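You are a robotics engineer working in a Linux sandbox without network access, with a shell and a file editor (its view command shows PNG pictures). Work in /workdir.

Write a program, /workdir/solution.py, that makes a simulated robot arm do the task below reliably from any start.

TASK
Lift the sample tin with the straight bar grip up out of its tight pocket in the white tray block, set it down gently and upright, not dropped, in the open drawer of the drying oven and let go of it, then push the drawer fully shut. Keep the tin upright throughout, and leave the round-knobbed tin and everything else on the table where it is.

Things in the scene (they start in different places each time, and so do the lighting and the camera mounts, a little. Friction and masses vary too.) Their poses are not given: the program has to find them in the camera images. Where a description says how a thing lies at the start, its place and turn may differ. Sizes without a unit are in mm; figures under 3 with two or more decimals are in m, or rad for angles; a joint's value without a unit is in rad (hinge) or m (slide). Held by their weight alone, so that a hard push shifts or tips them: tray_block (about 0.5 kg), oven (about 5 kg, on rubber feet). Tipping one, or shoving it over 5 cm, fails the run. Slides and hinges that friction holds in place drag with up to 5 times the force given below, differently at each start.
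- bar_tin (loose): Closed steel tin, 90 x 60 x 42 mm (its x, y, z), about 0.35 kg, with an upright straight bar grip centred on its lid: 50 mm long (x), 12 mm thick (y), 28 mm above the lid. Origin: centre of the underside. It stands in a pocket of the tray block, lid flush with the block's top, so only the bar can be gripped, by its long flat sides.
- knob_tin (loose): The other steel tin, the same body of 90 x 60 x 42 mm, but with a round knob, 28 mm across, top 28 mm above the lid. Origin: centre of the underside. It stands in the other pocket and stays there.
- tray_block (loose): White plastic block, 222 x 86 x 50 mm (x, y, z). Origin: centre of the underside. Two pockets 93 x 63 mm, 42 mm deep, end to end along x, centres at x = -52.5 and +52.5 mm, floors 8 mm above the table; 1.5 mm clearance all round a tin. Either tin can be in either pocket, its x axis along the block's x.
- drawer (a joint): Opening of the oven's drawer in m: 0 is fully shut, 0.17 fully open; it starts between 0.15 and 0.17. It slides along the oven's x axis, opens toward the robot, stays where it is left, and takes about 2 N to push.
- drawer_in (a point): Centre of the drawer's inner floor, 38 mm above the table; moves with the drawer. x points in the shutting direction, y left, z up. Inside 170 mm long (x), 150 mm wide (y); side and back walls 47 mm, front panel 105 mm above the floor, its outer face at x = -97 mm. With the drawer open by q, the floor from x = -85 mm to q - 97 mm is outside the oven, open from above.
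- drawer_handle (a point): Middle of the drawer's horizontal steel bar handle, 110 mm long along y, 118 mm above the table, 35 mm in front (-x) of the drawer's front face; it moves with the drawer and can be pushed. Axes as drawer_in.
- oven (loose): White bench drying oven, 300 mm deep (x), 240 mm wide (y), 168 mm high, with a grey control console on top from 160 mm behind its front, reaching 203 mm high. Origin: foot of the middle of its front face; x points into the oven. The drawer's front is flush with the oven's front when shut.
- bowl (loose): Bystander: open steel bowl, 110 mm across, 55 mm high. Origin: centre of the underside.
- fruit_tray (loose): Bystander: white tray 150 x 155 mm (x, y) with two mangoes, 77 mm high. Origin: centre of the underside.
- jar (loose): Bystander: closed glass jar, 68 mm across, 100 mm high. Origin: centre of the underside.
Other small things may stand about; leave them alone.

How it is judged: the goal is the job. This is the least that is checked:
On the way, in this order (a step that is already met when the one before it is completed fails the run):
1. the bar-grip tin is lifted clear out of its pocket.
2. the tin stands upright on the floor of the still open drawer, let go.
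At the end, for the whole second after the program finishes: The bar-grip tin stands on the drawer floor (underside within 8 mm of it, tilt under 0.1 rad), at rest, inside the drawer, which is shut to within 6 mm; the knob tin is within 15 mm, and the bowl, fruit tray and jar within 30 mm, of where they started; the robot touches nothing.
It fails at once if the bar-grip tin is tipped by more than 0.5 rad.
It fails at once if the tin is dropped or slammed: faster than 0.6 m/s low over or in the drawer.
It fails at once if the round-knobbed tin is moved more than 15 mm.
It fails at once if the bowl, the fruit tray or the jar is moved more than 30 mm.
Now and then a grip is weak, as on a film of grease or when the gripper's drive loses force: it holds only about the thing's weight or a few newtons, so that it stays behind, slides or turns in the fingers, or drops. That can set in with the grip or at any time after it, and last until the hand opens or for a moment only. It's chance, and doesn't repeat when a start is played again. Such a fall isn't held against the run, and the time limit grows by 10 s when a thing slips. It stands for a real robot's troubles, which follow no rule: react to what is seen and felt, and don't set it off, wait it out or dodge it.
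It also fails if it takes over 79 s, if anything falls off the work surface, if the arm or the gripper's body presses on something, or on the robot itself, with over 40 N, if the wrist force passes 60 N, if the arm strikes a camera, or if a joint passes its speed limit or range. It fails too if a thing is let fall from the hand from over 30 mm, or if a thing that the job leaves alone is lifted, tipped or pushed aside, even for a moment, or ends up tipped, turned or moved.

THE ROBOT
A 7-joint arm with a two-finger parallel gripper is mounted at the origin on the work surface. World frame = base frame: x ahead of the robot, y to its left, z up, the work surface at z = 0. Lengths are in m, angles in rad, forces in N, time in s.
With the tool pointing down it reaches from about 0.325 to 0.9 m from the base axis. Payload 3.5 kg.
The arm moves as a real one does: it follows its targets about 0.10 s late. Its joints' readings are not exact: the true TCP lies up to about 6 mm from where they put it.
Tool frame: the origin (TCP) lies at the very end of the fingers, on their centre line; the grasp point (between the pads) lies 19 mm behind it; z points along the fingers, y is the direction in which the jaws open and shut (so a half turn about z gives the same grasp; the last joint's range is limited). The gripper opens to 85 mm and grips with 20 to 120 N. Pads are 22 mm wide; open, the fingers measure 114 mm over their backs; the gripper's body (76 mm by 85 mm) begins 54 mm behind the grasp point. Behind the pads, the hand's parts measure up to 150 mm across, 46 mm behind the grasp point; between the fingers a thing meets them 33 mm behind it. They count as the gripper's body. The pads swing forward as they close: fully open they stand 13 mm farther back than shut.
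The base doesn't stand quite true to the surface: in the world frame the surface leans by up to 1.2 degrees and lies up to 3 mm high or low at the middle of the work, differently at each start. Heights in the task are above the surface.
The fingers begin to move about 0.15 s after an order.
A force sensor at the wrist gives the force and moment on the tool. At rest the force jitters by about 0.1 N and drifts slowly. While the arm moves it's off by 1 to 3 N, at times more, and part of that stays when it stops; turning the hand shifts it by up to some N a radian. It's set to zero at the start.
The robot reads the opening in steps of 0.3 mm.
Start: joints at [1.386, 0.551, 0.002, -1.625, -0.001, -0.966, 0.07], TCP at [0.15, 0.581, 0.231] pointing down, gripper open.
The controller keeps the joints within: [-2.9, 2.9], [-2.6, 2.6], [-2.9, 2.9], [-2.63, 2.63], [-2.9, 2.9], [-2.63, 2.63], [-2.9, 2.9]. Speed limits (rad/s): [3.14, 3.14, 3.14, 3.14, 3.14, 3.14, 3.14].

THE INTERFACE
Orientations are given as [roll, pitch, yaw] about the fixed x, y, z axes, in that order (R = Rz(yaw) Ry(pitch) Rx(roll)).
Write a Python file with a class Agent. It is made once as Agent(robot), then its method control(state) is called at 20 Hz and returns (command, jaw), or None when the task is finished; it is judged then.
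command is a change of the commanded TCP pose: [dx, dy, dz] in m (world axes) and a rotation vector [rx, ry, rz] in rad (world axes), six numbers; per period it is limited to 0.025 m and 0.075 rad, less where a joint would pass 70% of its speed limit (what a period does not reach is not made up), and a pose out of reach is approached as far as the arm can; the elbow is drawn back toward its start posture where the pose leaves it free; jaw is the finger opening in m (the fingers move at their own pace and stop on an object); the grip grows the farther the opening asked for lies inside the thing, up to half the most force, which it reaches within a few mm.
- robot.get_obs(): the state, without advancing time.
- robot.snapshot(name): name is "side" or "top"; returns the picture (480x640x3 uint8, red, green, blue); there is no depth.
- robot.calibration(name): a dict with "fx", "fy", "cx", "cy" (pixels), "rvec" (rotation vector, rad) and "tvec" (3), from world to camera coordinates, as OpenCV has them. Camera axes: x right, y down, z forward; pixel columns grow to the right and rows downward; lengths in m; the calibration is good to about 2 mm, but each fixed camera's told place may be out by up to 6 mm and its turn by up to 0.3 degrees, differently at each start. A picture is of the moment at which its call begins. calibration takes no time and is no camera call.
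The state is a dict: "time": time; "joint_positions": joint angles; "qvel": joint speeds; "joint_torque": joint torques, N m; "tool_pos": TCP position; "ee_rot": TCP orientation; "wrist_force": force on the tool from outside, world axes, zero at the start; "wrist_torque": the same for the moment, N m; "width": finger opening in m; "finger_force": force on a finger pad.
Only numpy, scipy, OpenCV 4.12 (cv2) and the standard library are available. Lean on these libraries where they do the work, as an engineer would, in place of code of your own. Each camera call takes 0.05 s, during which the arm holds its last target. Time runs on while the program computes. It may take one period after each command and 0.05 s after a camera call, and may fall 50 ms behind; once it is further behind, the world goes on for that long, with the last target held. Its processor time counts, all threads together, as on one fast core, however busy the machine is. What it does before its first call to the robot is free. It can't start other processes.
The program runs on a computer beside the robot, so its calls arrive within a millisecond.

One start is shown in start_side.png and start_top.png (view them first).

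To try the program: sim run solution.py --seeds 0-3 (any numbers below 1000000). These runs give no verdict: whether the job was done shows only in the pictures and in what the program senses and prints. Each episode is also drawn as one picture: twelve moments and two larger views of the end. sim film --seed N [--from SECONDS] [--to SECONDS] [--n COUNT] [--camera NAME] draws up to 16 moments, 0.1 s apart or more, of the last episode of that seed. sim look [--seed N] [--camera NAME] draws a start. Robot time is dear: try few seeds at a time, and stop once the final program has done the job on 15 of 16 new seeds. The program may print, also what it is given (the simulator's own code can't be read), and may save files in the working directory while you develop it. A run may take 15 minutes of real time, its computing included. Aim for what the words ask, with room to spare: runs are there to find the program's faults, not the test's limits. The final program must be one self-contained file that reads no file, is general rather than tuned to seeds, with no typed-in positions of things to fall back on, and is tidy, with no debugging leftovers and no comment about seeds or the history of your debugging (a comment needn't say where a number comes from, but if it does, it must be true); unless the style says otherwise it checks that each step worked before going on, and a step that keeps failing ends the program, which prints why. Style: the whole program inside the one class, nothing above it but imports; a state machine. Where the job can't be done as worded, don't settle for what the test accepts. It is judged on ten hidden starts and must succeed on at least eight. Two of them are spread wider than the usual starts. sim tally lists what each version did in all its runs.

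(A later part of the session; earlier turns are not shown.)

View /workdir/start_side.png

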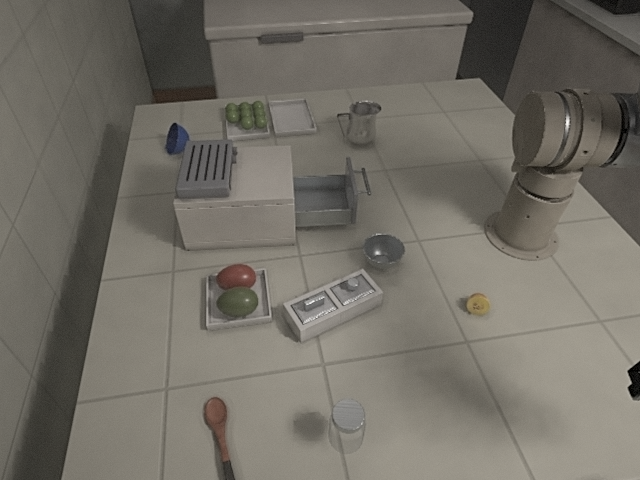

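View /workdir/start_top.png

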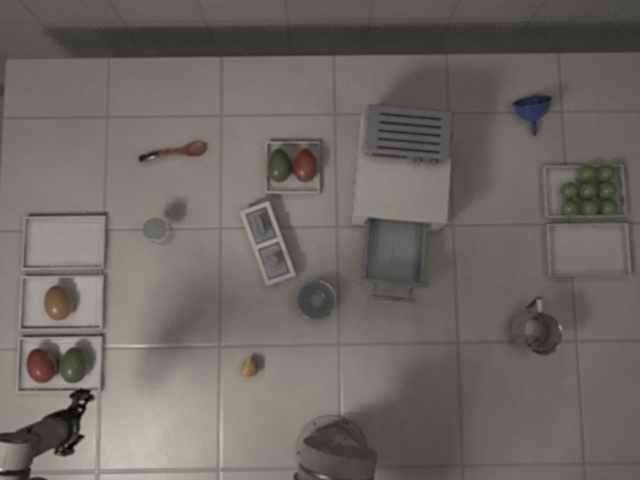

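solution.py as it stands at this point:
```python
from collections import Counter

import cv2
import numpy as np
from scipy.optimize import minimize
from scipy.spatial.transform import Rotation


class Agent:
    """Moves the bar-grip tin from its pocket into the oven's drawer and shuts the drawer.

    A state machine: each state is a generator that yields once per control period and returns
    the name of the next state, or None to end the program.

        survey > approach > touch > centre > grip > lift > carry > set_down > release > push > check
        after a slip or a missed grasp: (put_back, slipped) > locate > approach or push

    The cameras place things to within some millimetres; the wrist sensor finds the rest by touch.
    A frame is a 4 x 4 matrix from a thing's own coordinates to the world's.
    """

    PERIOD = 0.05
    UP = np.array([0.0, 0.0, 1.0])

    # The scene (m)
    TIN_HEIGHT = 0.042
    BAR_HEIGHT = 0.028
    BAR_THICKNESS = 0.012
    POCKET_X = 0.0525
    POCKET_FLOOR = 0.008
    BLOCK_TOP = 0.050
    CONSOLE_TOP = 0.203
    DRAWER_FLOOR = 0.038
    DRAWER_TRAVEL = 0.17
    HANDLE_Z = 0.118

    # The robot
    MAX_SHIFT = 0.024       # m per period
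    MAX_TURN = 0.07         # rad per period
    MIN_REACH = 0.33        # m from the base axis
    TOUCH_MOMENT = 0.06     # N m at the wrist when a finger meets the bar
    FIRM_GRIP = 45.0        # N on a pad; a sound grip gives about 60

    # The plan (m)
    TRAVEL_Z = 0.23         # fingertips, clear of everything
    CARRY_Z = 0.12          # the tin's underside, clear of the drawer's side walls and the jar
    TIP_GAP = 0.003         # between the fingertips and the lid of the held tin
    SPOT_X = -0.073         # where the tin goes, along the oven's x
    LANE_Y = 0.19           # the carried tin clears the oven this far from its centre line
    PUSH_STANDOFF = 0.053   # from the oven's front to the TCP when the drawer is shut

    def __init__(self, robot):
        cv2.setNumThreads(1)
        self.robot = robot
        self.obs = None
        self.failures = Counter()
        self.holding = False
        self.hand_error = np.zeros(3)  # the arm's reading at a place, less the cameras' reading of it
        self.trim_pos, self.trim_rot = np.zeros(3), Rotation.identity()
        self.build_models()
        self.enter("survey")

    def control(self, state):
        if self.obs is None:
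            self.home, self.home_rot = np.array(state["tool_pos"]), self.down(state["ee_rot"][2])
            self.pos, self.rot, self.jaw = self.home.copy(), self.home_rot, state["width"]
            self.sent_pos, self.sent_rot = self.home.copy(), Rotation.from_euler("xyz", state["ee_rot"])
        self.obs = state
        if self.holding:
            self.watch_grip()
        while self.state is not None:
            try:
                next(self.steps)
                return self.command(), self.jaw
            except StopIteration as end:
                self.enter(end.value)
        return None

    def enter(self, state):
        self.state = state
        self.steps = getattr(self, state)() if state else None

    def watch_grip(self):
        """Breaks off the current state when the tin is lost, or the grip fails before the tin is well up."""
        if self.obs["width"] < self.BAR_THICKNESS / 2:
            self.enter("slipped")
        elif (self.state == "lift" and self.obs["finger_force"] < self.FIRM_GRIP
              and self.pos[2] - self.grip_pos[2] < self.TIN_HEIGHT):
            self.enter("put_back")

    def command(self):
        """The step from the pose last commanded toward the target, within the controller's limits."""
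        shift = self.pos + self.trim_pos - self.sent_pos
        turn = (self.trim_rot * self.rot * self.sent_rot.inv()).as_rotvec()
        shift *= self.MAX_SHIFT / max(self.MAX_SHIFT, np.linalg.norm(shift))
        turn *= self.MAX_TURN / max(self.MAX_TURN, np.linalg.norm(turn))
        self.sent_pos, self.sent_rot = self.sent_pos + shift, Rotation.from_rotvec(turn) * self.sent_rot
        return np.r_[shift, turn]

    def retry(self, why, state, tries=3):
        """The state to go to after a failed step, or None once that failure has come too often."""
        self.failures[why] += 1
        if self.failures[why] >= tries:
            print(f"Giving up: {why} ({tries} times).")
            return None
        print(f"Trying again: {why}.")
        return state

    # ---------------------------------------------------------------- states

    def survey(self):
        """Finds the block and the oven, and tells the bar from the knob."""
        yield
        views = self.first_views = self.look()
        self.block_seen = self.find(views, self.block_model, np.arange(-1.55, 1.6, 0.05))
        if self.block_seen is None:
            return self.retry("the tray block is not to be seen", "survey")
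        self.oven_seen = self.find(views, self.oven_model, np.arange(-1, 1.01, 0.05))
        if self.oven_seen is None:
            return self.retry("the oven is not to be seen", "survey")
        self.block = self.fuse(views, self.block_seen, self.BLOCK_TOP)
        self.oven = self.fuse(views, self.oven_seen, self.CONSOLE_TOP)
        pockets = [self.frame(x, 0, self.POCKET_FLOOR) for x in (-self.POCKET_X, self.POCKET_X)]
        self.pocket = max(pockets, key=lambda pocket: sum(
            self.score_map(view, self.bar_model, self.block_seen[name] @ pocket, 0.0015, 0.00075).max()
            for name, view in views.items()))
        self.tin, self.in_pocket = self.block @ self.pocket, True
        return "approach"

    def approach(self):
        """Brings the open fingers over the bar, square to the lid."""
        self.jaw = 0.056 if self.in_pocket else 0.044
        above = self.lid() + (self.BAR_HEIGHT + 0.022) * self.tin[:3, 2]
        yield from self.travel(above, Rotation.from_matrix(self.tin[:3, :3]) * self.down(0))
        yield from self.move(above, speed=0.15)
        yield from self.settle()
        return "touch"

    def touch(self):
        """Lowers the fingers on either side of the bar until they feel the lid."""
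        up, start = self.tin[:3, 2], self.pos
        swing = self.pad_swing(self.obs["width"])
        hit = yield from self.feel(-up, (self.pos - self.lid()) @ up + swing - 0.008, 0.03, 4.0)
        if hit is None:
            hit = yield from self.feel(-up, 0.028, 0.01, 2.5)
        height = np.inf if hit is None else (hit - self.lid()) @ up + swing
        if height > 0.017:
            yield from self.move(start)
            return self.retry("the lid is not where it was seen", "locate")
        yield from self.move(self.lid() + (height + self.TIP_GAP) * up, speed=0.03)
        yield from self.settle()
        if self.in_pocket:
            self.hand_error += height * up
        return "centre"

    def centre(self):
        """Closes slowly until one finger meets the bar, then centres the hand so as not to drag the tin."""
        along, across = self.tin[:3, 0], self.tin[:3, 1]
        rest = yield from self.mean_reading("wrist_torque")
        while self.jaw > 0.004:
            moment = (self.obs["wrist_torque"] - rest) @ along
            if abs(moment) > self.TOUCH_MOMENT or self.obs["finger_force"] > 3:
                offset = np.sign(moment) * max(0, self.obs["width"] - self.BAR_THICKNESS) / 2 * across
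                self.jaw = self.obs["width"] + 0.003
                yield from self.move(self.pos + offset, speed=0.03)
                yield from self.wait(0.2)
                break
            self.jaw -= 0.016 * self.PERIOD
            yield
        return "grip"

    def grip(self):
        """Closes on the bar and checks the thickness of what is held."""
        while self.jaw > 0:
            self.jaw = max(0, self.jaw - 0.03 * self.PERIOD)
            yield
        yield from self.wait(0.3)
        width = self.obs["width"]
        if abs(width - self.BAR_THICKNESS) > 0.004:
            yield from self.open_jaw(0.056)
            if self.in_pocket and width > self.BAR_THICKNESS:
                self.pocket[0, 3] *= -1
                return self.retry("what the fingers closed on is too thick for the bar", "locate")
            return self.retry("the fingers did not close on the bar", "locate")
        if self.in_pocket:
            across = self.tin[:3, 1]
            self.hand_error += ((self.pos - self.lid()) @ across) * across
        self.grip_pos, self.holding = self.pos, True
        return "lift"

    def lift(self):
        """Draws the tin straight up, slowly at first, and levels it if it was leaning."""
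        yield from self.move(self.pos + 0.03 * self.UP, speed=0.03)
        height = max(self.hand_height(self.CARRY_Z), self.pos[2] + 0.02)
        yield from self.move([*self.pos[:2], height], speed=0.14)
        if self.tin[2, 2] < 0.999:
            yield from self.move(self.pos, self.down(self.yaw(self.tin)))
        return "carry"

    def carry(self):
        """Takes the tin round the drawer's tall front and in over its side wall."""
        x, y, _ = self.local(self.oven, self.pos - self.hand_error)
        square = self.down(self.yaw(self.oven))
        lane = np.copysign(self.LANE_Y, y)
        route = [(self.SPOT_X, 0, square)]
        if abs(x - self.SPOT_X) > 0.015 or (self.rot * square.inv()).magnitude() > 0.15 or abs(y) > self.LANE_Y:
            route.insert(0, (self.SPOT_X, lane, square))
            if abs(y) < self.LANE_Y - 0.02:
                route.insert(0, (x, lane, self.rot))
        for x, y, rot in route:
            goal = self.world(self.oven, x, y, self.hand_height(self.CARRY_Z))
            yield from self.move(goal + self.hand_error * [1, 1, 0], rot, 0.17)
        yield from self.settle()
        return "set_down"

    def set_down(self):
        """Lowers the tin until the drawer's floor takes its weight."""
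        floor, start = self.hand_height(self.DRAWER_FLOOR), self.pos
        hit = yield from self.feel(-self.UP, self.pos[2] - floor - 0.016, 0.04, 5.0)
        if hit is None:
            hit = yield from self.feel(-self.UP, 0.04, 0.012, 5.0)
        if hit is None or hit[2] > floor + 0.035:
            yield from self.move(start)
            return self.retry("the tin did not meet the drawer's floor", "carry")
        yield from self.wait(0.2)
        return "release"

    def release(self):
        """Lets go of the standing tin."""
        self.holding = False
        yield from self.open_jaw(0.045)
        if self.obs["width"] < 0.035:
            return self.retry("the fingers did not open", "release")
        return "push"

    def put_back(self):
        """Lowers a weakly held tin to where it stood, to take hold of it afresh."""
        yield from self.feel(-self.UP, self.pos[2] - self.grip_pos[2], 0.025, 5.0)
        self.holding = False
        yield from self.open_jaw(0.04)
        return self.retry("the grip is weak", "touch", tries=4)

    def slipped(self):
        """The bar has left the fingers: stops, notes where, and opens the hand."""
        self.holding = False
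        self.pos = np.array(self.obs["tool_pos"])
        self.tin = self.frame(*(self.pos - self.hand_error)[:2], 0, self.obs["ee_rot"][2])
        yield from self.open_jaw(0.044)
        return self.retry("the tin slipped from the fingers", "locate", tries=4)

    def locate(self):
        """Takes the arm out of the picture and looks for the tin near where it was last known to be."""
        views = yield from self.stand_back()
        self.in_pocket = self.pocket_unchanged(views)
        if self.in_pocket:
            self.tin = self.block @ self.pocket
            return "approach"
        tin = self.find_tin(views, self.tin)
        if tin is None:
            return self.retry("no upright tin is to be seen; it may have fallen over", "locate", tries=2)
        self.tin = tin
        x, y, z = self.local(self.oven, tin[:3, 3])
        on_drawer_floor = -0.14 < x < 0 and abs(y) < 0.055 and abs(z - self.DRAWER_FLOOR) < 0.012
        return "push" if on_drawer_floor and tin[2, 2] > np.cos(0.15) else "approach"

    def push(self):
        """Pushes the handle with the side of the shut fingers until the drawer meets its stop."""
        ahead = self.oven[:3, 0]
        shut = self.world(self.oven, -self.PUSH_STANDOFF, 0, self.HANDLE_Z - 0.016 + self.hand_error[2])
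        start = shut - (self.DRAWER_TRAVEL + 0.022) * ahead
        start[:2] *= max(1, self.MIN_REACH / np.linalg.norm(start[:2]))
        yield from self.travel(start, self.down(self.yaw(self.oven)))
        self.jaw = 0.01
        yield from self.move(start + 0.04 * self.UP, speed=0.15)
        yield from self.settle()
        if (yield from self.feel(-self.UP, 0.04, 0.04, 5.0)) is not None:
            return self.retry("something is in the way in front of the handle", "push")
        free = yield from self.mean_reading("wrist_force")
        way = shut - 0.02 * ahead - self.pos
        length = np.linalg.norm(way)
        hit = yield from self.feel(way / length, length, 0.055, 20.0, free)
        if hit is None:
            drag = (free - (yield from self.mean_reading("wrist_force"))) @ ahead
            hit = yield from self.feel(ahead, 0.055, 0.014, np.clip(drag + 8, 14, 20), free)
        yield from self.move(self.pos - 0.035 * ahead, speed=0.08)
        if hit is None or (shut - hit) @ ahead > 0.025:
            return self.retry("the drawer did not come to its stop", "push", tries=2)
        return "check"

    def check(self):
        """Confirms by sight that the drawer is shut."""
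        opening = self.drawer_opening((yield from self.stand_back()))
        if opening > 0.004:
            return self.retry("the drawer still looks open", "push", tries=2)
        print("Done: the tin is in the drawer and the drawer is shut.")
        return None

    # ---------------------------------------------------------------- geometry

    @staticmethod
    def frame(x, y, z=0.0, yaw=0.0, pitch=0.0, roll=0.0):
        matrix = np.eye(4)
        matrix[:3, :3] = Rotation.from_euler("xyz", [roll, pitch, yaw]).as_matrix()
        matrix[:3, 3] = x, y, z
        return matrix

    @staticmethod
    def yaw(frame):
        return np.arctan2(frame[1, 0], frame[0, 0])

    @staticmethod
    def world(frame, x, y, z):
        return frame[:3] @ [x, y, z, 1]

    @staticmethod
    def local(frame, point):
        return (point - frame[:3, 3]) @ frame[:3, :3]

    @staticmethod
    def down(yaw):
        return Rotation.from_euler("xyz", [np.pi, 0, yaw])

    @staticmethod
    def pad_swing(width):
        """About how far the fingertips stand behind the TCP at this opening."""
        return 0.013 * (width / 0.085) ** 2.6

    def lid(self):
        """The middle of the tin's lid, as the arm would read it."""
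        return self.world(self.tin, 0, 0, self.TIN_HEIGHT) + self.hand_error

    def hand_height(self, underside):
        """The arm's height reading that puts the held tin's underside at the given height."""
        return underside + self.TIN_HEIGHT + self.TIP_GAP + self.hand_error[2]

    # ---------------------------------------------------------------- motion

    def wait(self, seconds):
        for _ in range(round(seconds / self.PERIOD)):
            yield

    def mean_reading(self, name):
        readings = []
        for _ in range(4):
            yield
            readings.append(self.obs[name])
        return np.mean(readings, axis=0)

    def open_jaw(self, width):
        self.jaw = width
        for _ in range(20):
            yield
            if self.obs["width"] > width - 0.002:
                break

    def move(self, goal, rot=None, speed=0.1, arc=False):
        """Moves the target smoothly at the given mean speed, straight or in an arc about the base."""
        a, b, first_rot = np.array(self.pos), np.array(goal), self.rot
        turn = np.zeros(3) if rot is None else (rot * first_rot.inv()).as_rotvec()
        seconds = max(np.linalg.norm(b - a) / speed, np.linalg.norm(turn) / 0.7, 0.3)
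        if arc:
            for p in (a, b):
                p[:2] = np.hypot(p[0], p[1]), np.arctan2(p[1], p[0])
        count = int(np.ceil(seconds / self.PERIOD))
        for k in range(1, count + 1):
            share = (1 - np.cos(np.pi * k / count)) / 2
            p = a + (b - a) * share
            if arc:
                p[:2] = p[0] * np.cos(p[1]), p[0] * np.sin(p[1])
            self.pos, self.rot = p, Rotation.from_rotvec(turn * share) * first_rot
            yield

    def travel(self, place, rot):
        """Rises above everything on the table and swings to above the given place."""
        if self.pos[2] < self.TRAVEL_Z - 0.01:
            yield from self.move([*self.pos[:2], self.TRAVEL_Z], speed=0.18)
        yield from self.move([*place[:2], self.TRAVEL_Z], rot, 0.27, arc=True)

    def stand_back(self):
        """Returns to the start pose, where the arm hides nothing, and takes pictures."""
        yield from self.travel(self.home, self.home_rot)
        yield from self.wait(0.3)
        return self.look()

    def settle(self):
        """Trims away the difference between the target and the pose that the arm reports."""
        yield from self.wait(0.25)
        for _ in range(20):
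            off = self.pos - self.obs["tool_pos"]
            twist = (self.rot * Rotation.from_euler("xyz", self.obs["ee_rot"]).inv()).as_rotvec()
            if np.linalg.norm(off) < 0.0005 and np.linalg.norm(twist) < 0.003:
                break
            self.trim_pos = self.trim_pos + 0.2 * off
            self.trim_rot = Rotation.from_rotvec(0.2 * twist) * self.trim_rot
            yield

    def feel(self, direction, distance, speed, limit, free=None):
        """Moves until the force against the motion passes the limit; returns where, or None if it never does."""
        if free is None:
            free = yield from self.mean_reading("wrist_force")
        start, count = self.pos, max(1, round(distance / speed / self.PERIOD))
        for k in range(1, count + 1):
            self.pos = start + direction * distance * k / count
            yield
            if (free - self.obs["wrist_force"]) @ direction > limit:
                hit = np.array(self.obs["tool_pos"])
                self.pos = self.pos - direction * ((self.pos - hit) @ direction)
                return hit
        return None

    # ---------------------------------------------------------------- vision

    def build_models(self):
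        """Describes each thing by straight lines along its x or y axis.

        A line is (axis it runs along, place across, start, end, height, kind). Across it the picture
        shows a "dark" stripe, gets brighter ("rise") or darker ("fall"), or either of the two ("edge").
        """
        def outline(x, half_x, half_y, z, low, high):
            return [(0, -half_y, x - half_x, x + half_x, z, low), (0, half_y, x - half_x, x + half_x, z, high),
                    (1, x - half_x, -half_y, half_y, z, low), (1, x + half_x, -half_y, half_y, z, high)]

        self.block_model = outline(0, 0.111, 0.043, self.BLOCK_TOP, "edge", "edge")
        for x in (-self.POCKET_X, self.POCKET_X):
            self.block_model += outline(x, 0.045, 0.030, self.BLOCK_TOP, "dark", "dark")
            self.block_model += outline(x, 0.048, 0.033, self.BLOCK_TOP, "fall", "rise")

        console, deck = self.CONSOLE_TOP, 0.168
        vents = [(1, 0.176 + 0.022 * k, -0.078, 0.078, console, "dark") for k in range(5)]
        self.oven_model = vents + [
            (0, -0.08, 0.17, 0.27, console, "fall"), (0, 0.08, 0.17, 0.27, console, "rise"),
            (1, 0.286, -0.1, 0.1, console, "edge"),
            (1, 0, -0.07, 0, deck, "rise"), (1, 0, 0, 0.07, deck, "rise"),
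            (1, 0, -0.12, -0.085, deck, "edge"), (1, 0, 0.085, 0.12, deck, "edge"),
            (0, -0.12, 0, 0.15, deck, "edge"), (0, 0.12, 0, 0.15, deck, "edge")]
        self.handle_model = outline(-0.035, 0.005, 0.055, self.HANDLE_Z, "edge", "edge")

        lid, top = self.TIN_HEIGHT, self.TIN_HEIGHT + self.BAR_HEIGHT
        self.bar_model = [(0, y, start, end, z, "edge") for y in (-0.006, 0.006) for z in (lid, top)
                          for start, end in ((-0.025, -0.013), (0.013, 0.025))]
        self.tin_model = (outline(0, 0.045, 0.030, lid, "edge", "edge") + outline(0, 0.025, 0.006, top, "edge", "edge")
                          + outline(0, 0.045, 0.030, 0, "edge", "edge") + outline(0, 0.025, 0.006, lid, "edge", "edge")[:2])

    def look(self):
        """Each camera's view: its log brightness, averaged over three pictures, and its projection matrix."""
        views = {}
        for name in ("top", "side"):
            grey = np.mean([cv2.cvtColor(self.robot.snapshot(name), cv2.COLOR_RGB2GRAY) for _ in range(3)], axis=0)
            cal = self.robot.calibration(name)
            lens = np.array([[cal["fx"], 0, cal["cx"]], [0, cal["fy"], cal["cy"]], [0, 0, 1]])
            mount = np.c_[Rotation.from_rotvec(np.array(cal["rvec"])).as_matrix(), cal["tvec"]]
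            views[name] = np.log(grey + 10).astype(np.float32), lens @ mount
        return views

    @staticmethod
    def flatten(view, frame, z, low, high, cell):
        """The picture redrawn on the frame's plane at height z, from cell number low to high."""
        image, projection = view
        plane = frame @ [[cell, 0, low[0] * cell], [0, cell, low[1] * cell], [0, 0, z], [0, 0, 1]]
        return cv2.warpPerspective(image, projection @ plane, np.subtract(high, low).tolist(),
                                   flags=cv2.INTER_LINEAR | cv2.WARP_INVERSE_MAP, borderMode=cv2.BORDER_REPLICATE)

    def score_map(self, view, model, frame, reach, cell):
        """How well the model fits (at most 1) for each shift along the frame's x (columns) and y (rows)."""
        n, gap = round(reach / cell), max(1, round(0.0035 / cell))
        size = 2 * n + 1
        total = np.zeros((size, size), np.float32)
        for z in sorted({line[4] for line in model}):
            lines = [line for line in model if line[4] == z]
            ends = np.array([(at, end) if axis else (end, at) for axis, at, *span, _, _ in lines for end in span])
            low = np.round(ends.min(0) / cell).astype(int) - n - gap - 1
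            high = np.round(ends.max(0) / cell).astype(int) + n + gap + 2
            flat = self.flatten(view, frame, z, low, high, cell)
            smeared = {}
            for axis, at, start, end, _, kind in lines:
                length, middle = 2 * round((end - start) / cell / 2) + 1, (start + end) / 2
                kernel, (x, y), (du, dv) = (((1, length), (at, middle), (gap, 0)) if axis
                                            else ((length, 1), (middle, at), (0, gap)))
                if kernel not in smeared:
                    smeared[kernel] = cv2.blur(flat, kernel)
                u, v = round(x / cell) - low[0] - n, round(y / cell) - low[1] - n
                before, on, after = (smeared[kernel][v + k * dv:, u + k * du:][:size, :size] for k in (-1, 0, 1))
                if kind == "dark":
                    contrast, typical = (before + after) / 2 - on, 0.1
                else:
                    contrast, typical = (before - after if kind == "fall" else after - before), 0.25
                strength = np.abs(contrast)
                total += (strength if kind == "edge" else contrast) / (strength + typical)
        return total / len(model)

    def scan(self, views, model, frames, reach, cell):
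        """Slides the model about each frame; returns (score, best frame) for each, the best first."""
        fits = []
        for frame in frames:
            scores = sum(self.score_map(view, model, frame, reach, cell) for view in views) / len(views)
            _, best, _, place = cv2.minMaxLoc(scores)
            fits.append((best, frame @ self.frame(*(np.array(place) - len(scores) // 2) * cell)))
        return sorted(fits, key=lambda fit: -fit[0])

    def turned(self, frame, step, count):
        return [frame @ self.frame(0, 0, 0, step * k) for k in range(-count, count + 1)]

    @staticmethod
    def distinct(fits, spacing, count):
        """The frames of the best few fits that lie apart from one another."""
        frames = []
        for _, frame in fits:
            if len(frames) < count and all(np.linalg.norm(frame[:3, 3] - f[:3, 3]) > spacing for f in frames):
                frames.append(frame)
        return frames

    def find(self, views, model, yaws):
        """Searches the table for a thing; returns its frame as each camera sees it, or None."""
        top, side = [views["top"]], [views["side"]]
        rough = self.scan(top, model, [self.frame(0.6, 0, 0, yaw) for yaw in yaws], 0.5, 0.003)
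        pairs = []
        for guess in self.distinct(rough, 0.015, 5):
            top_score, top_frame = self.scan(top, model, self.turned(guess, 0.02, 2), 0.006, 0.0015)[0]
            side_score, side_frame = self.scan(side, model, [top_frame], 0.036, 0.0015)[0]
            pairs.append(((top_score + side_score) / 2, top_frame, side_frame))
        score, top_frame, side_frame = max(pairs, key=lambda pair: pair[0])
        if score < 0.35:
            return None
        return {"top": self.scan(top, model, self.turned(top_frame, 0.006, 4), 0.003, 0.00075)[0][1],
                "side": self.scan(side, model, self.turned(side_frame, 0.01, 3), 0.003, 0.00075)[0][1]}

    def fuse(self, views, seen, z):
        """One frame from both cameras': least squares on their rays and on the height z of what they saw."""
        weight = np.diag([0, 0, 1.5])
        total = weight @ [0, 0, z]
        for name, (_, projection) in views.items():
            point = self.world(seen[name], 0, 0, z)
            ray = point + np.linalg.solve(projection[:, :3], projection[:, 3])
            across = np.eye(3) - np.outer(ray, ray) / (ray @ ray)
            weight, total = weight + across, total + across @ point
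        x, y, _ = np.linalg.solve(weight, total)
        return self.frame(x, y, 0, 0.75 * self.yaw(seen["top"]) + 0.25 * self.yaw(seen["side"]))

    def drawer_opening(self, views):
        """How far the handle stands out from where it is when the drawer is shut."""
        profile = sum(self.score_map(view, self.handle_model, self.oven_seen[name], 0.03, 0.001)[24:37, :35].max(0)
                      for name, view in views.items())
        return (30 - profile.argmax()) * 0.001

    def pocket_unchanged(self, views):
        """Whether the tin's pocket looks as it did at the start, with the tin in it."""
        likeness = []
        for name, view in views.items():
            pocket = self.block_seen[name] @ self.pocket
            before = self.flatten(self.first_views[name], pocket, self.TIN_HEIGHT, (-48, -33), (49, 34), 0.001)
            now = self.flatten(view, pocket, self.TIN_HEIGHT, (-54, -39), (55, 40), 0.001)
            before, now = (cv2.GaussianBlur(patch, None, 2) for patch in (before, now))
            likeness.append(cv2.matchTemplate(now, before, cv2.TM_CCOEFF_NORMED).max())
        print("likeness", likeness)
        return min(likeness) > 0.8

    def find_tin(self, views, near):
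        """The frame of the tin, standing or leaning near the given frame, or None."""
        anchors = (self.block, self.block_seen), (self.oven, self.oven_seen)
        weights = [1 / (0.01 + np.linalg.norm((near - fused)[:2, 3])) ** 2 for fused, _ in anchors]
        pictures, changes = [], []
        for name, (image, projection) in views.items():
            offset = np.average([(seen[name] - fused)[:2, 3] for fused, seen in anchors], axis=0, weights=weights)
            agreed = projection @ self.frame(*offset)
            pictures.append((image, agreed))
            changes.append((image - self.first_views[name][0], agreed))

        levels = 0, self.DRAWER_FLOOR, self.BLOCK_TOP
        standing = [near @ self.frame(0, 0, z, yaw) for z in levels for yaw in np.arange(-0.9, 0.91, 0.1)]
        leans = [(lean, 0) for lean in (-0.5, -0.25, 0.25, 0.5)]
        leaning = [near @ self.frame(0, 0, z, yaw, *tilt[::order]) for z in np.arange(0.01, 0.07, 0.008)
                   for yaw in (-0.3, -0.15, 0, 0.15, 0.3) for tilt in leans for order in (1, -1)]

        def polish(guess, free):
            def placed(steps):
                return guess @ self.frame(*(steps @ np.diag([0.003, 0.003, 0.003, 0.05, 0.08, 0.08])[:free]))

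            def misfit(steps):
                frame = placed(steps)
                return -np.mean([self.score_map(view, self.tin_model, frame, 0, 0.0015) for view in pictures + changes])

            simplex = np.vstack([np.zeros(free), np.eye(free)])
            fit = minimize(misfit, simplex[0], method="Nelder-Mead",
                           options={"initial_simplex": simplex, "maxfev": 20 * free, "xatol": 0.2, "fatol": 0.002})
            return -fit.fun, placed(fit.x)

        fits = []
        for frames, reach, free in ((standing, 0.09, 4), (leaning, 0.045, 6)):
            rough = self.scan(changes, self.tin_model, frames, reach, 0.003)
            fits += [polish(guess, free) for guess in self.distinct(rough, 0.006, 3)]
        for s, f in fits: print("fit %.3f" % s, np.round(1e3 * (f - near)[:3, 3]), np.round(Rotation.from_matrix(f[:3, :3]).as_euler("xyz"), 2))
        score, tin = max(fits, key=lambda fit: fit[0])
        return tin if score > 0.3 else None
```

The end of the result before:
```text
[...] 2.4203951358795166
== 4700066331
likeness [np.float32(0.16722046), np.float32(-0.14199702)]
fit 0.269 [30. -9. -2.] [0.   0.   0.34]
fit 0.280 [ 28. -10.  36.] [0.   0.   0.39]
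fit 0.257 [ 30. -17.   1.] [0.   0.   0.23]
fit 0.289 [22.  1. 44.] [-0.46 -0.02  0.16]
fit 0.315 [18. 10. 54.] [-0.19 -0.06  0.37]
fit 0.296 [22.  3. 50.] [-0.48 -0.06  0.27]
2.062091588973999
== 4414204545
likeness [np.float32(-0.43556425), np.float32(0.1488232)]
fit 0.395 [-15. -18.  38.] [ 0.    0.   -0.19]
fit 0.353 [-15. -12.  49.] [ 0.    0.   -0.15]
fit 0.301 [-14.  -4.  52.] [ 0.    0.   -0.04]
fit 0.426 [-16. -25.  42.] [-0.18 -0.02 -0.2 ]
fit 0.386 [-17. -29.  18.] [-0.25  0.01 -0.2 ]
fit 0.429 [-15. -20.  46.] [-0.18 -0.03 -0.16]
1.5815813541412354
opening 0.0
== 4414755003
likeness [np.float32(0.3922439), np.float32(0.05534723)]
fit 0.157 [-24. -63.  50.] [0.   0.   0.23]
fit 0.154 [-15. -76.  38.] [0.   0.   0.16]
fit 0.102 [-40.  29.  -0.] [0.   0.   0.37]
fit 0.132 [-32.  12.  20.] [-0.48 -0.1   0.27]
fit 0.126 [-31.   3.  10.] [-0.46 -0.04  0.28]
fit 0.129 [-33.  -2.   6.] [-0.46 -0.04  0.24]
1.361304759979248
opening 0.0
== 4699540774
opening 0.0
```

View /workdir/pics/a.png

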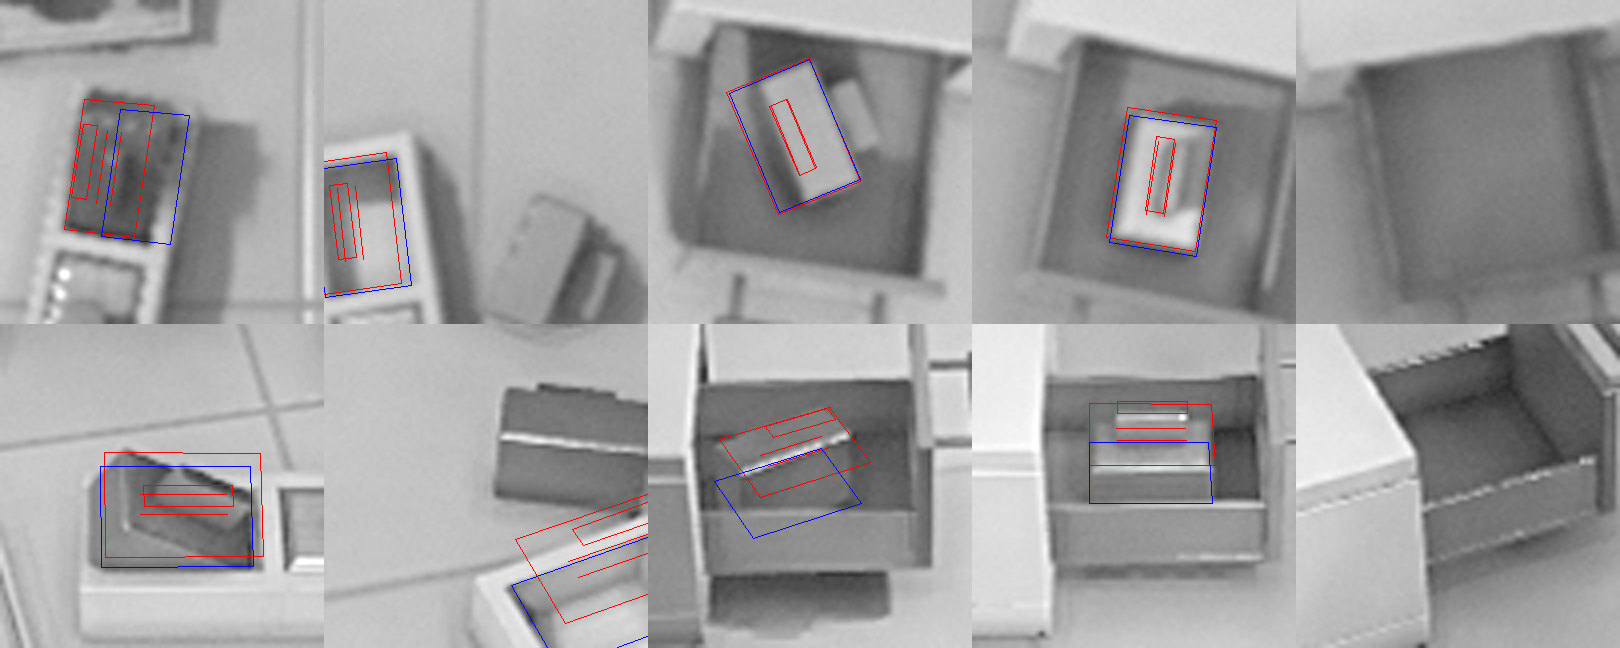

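```bash
cd /workdir; python3 - <<'E'
s=open('solution.py').read()
a=s.index('        levels = 0, self.DRAWER_FLOOR')
s=s[:a]+'''        tiles = [self.world(near, 0.04 * i, 0.04 * j, 0) for i in range(-2, 3) for j in range(-2, 3)]
        standing = [frame for tile in tiles
                    for frame in self.turned(self.frame(*tile[:2], self.surface(tile), self.yaw(near)), 0.1, 8)]
        rough = [(score, frame) for score, frame in self.scan(changes, self.tin_model, standing, 0.021, 0.003)
                 if abs(self.surface(frame[:3, 3]) - frame[2, 3]) < 0.001]
        fine = [frame for guess in self.distinct(rough, 0.01, 4) for frame in self.turned(guess, 0.025, 3)]
        fits = self.scan(pictures + changes, self.tin_model, fine + self.wedged(), 0.0045, 0.0015)
        for f in self.distinct(fits, .008, 4): print("fit %.3f" % max(s for s, g in fits if g is f), np.round(1e3 * (f - near)[:3, 3]), np.round(Rotation.from_matrix(f[:3, :3]).as_euler("xyz"), 2), np.round([self.score_map(v, self.tin_model, f, 0, .0015)[0,0] for v in pictures + changes], 2))
        score, tin = fits[0]
        return tin if score > 0.3 else None

    def surface(self, point):
        """The height of what a tin would stand on at this place."""
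        x, y, _ = self.local(self.block, point)
        if abs(x) < 0.111 and abs(y) < 0.043:
            return self.BLOCK_TOP
        x, y, _ = self.local(self.oven, point)
        return self.DRAWER_FLOOR if -0.16 < x < 0 and abs(y) < 0.075 else 0.0

    def wedged(self):
        """The frames of a tin caught aslant in its pocket, its underside on one rim and its side on the other."""
        frames = []
        for yaw, half_tin, leans in ((0, 0.045, np.arange(0.26, 0.56, 0.04)),
                                     (np.pi / 2, 0.030, np.arange(0.32, 0.76, 0.06))):
            span = 2 * half_tin + 0.003
            for turn in (yaw, yaw + np.pi):
                rim = self.block @ self.pocket @ self.frame(0, 0, self.TIN_HEIGHT, turn) @ self.frame(-span / 2, 0)
                frames += [rim @ self.frame(0, 0, 0, 0, lean) @ self.frame(span * np.cos(lean) - half_tin, 0, 0, -turn)
                           for lean in leans]
        return frames
'''
s=s.replace('''        self.tin_model = (outline(0, 0.045, 0.030, lid, "edge", "edge") + outline(0, 0.025, 0.006, top, "edge", "edge")
                          + outline(0, 0.045, 0.030, 0, "edge", "edge") + outline(0, 0.025, 0.006, lid, "edge", "edge")[:2])
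''','''        self.tin_model = outline(0, 0.045, 0.030, lid, "edge", "edge") + outline(0, 0.025, 0.006, top, "edge", "edge")
''').replace("from scipy.optimize import minimize\n","").replace("yaw=0.0, pitch=0.0, roll=0.0","yaw=0.0, pitch=0.0").replace('from_euler("xyz", [roll, pitch, yaw])','from_euler("yz", [pitch, yaw])')
s=s.replace("standing or leaning near the given frame","standing near the given frame or wedged in its pocket")
open('solution.py','w').write(s)
s=open('wrap.py').read()
open('wrap.py','w').write(s)
E
python3 tt.py 4700103133 4699409105 4700066331 4414204545 4414755003
```

View /workdir/pics/a.png

```text
== 4700103133
likeness [np.float32(0.584088), np.float32(0.44642222)]
fit 0.482 [ 7. 27. 31.] [-0.   -0.54 -0.18] [0.41 0.6  0.36 0.56]
fit 0.380 [-6. 14. 40.] [-0.62  0.   -0.18] [0.35 0.39 0.32 0.46]
fit 0.374 [ 4. 33. 37.] [-0.   -0.34 -0.18] [0.23 0.43 0.32 0.51]
fit 0.362 [ 1. 45. 50.] [ 0.    0.   -0.25] [0.28 0.43 0.26 0.48]
0.7320036888122559
== 4699409105
likeness [np.float32(-0.36247802), np.float32(0.20555109)]
fit 0.330 [-29.  88.  34.] [-0.   -0.46  0.19] [0.37 0.26 0.43 0.26]
fit 0.326 [-37.  89.  39.] [-0.   -0.26  0.19] [0.31 0.3  0.41 0.28]
fit 0.320 [-47.  81.  50.] [0.   0.   0.12] [0.35 0.24 0.42 0.27]
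fit 0.312 [-34.  83.  50.] [0.   0.   0.15] [0.31 0.34 0.29 0.31]
0.47223520278930664
== 4700066331
likeness [np.float32(0.16722046), np.float32(-0.14199702)]
fit 0.305 [-3. 28. 38.] [0.   0.   0.41] [0.22 0.39 0.19 0.42]
fit 0.300 [-225.  586.   36.] [0.   0.34 0.29] [0.2  0.33 0.24 0.43]
fit 0.294 [-232.  582.   36.] [0.   0.42 0.29] [0.19 0.3  0.28 0.39]
fit 0.292 [11. 33. 38.] [0.   0.   0.31] [0.27 0.33 0.25 0.32]
0.47168898582458496
== 4414204545
likeness [np.float32(-0.43556425), np.float32(0.1488232)]
fit 0.461 [-15. -15.  38.] [ 0.    0.   -0.17] [0.43 0.49 0.44 0.48]
fit 0.353 [  7. 436.  38.] [-0.38  0.    0.03] [0.37 0.29 0.31 0.45]
fit 0.349 [  3. 443.  38.] [0.   0.3  0.03] [0.35 0.25 0.35 0.44]
fit 0.343 [ 24. 444.  36.] [-0.   -0.42  0.03] [0.39 0.27 0.39 0.31]
0.7571306228637695
opening 0.0
== 4414755003
likeness [np.float32(0.3922439), np.float32(0.05534723)]
fit 0.345 [-132.  531.   38.] [-0.38  0.    0.04] [0.26 0.37 0.27 0.48]
fit 0.334 [-131.  520.   36.] [-0.62  0.    0.04] [0.26 0.38 0.24 0.45]
fit 0.317 [-131.  511.   40.] [-0.74  0.    0.04] [0.22 0.38 0.24 0.43]
fit 0.302 [-143.  531.   35.] [0.   0.38 0.04] [0.31 0.26 0.31 0.33]
0.43503403663635254
opening 0.0
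```

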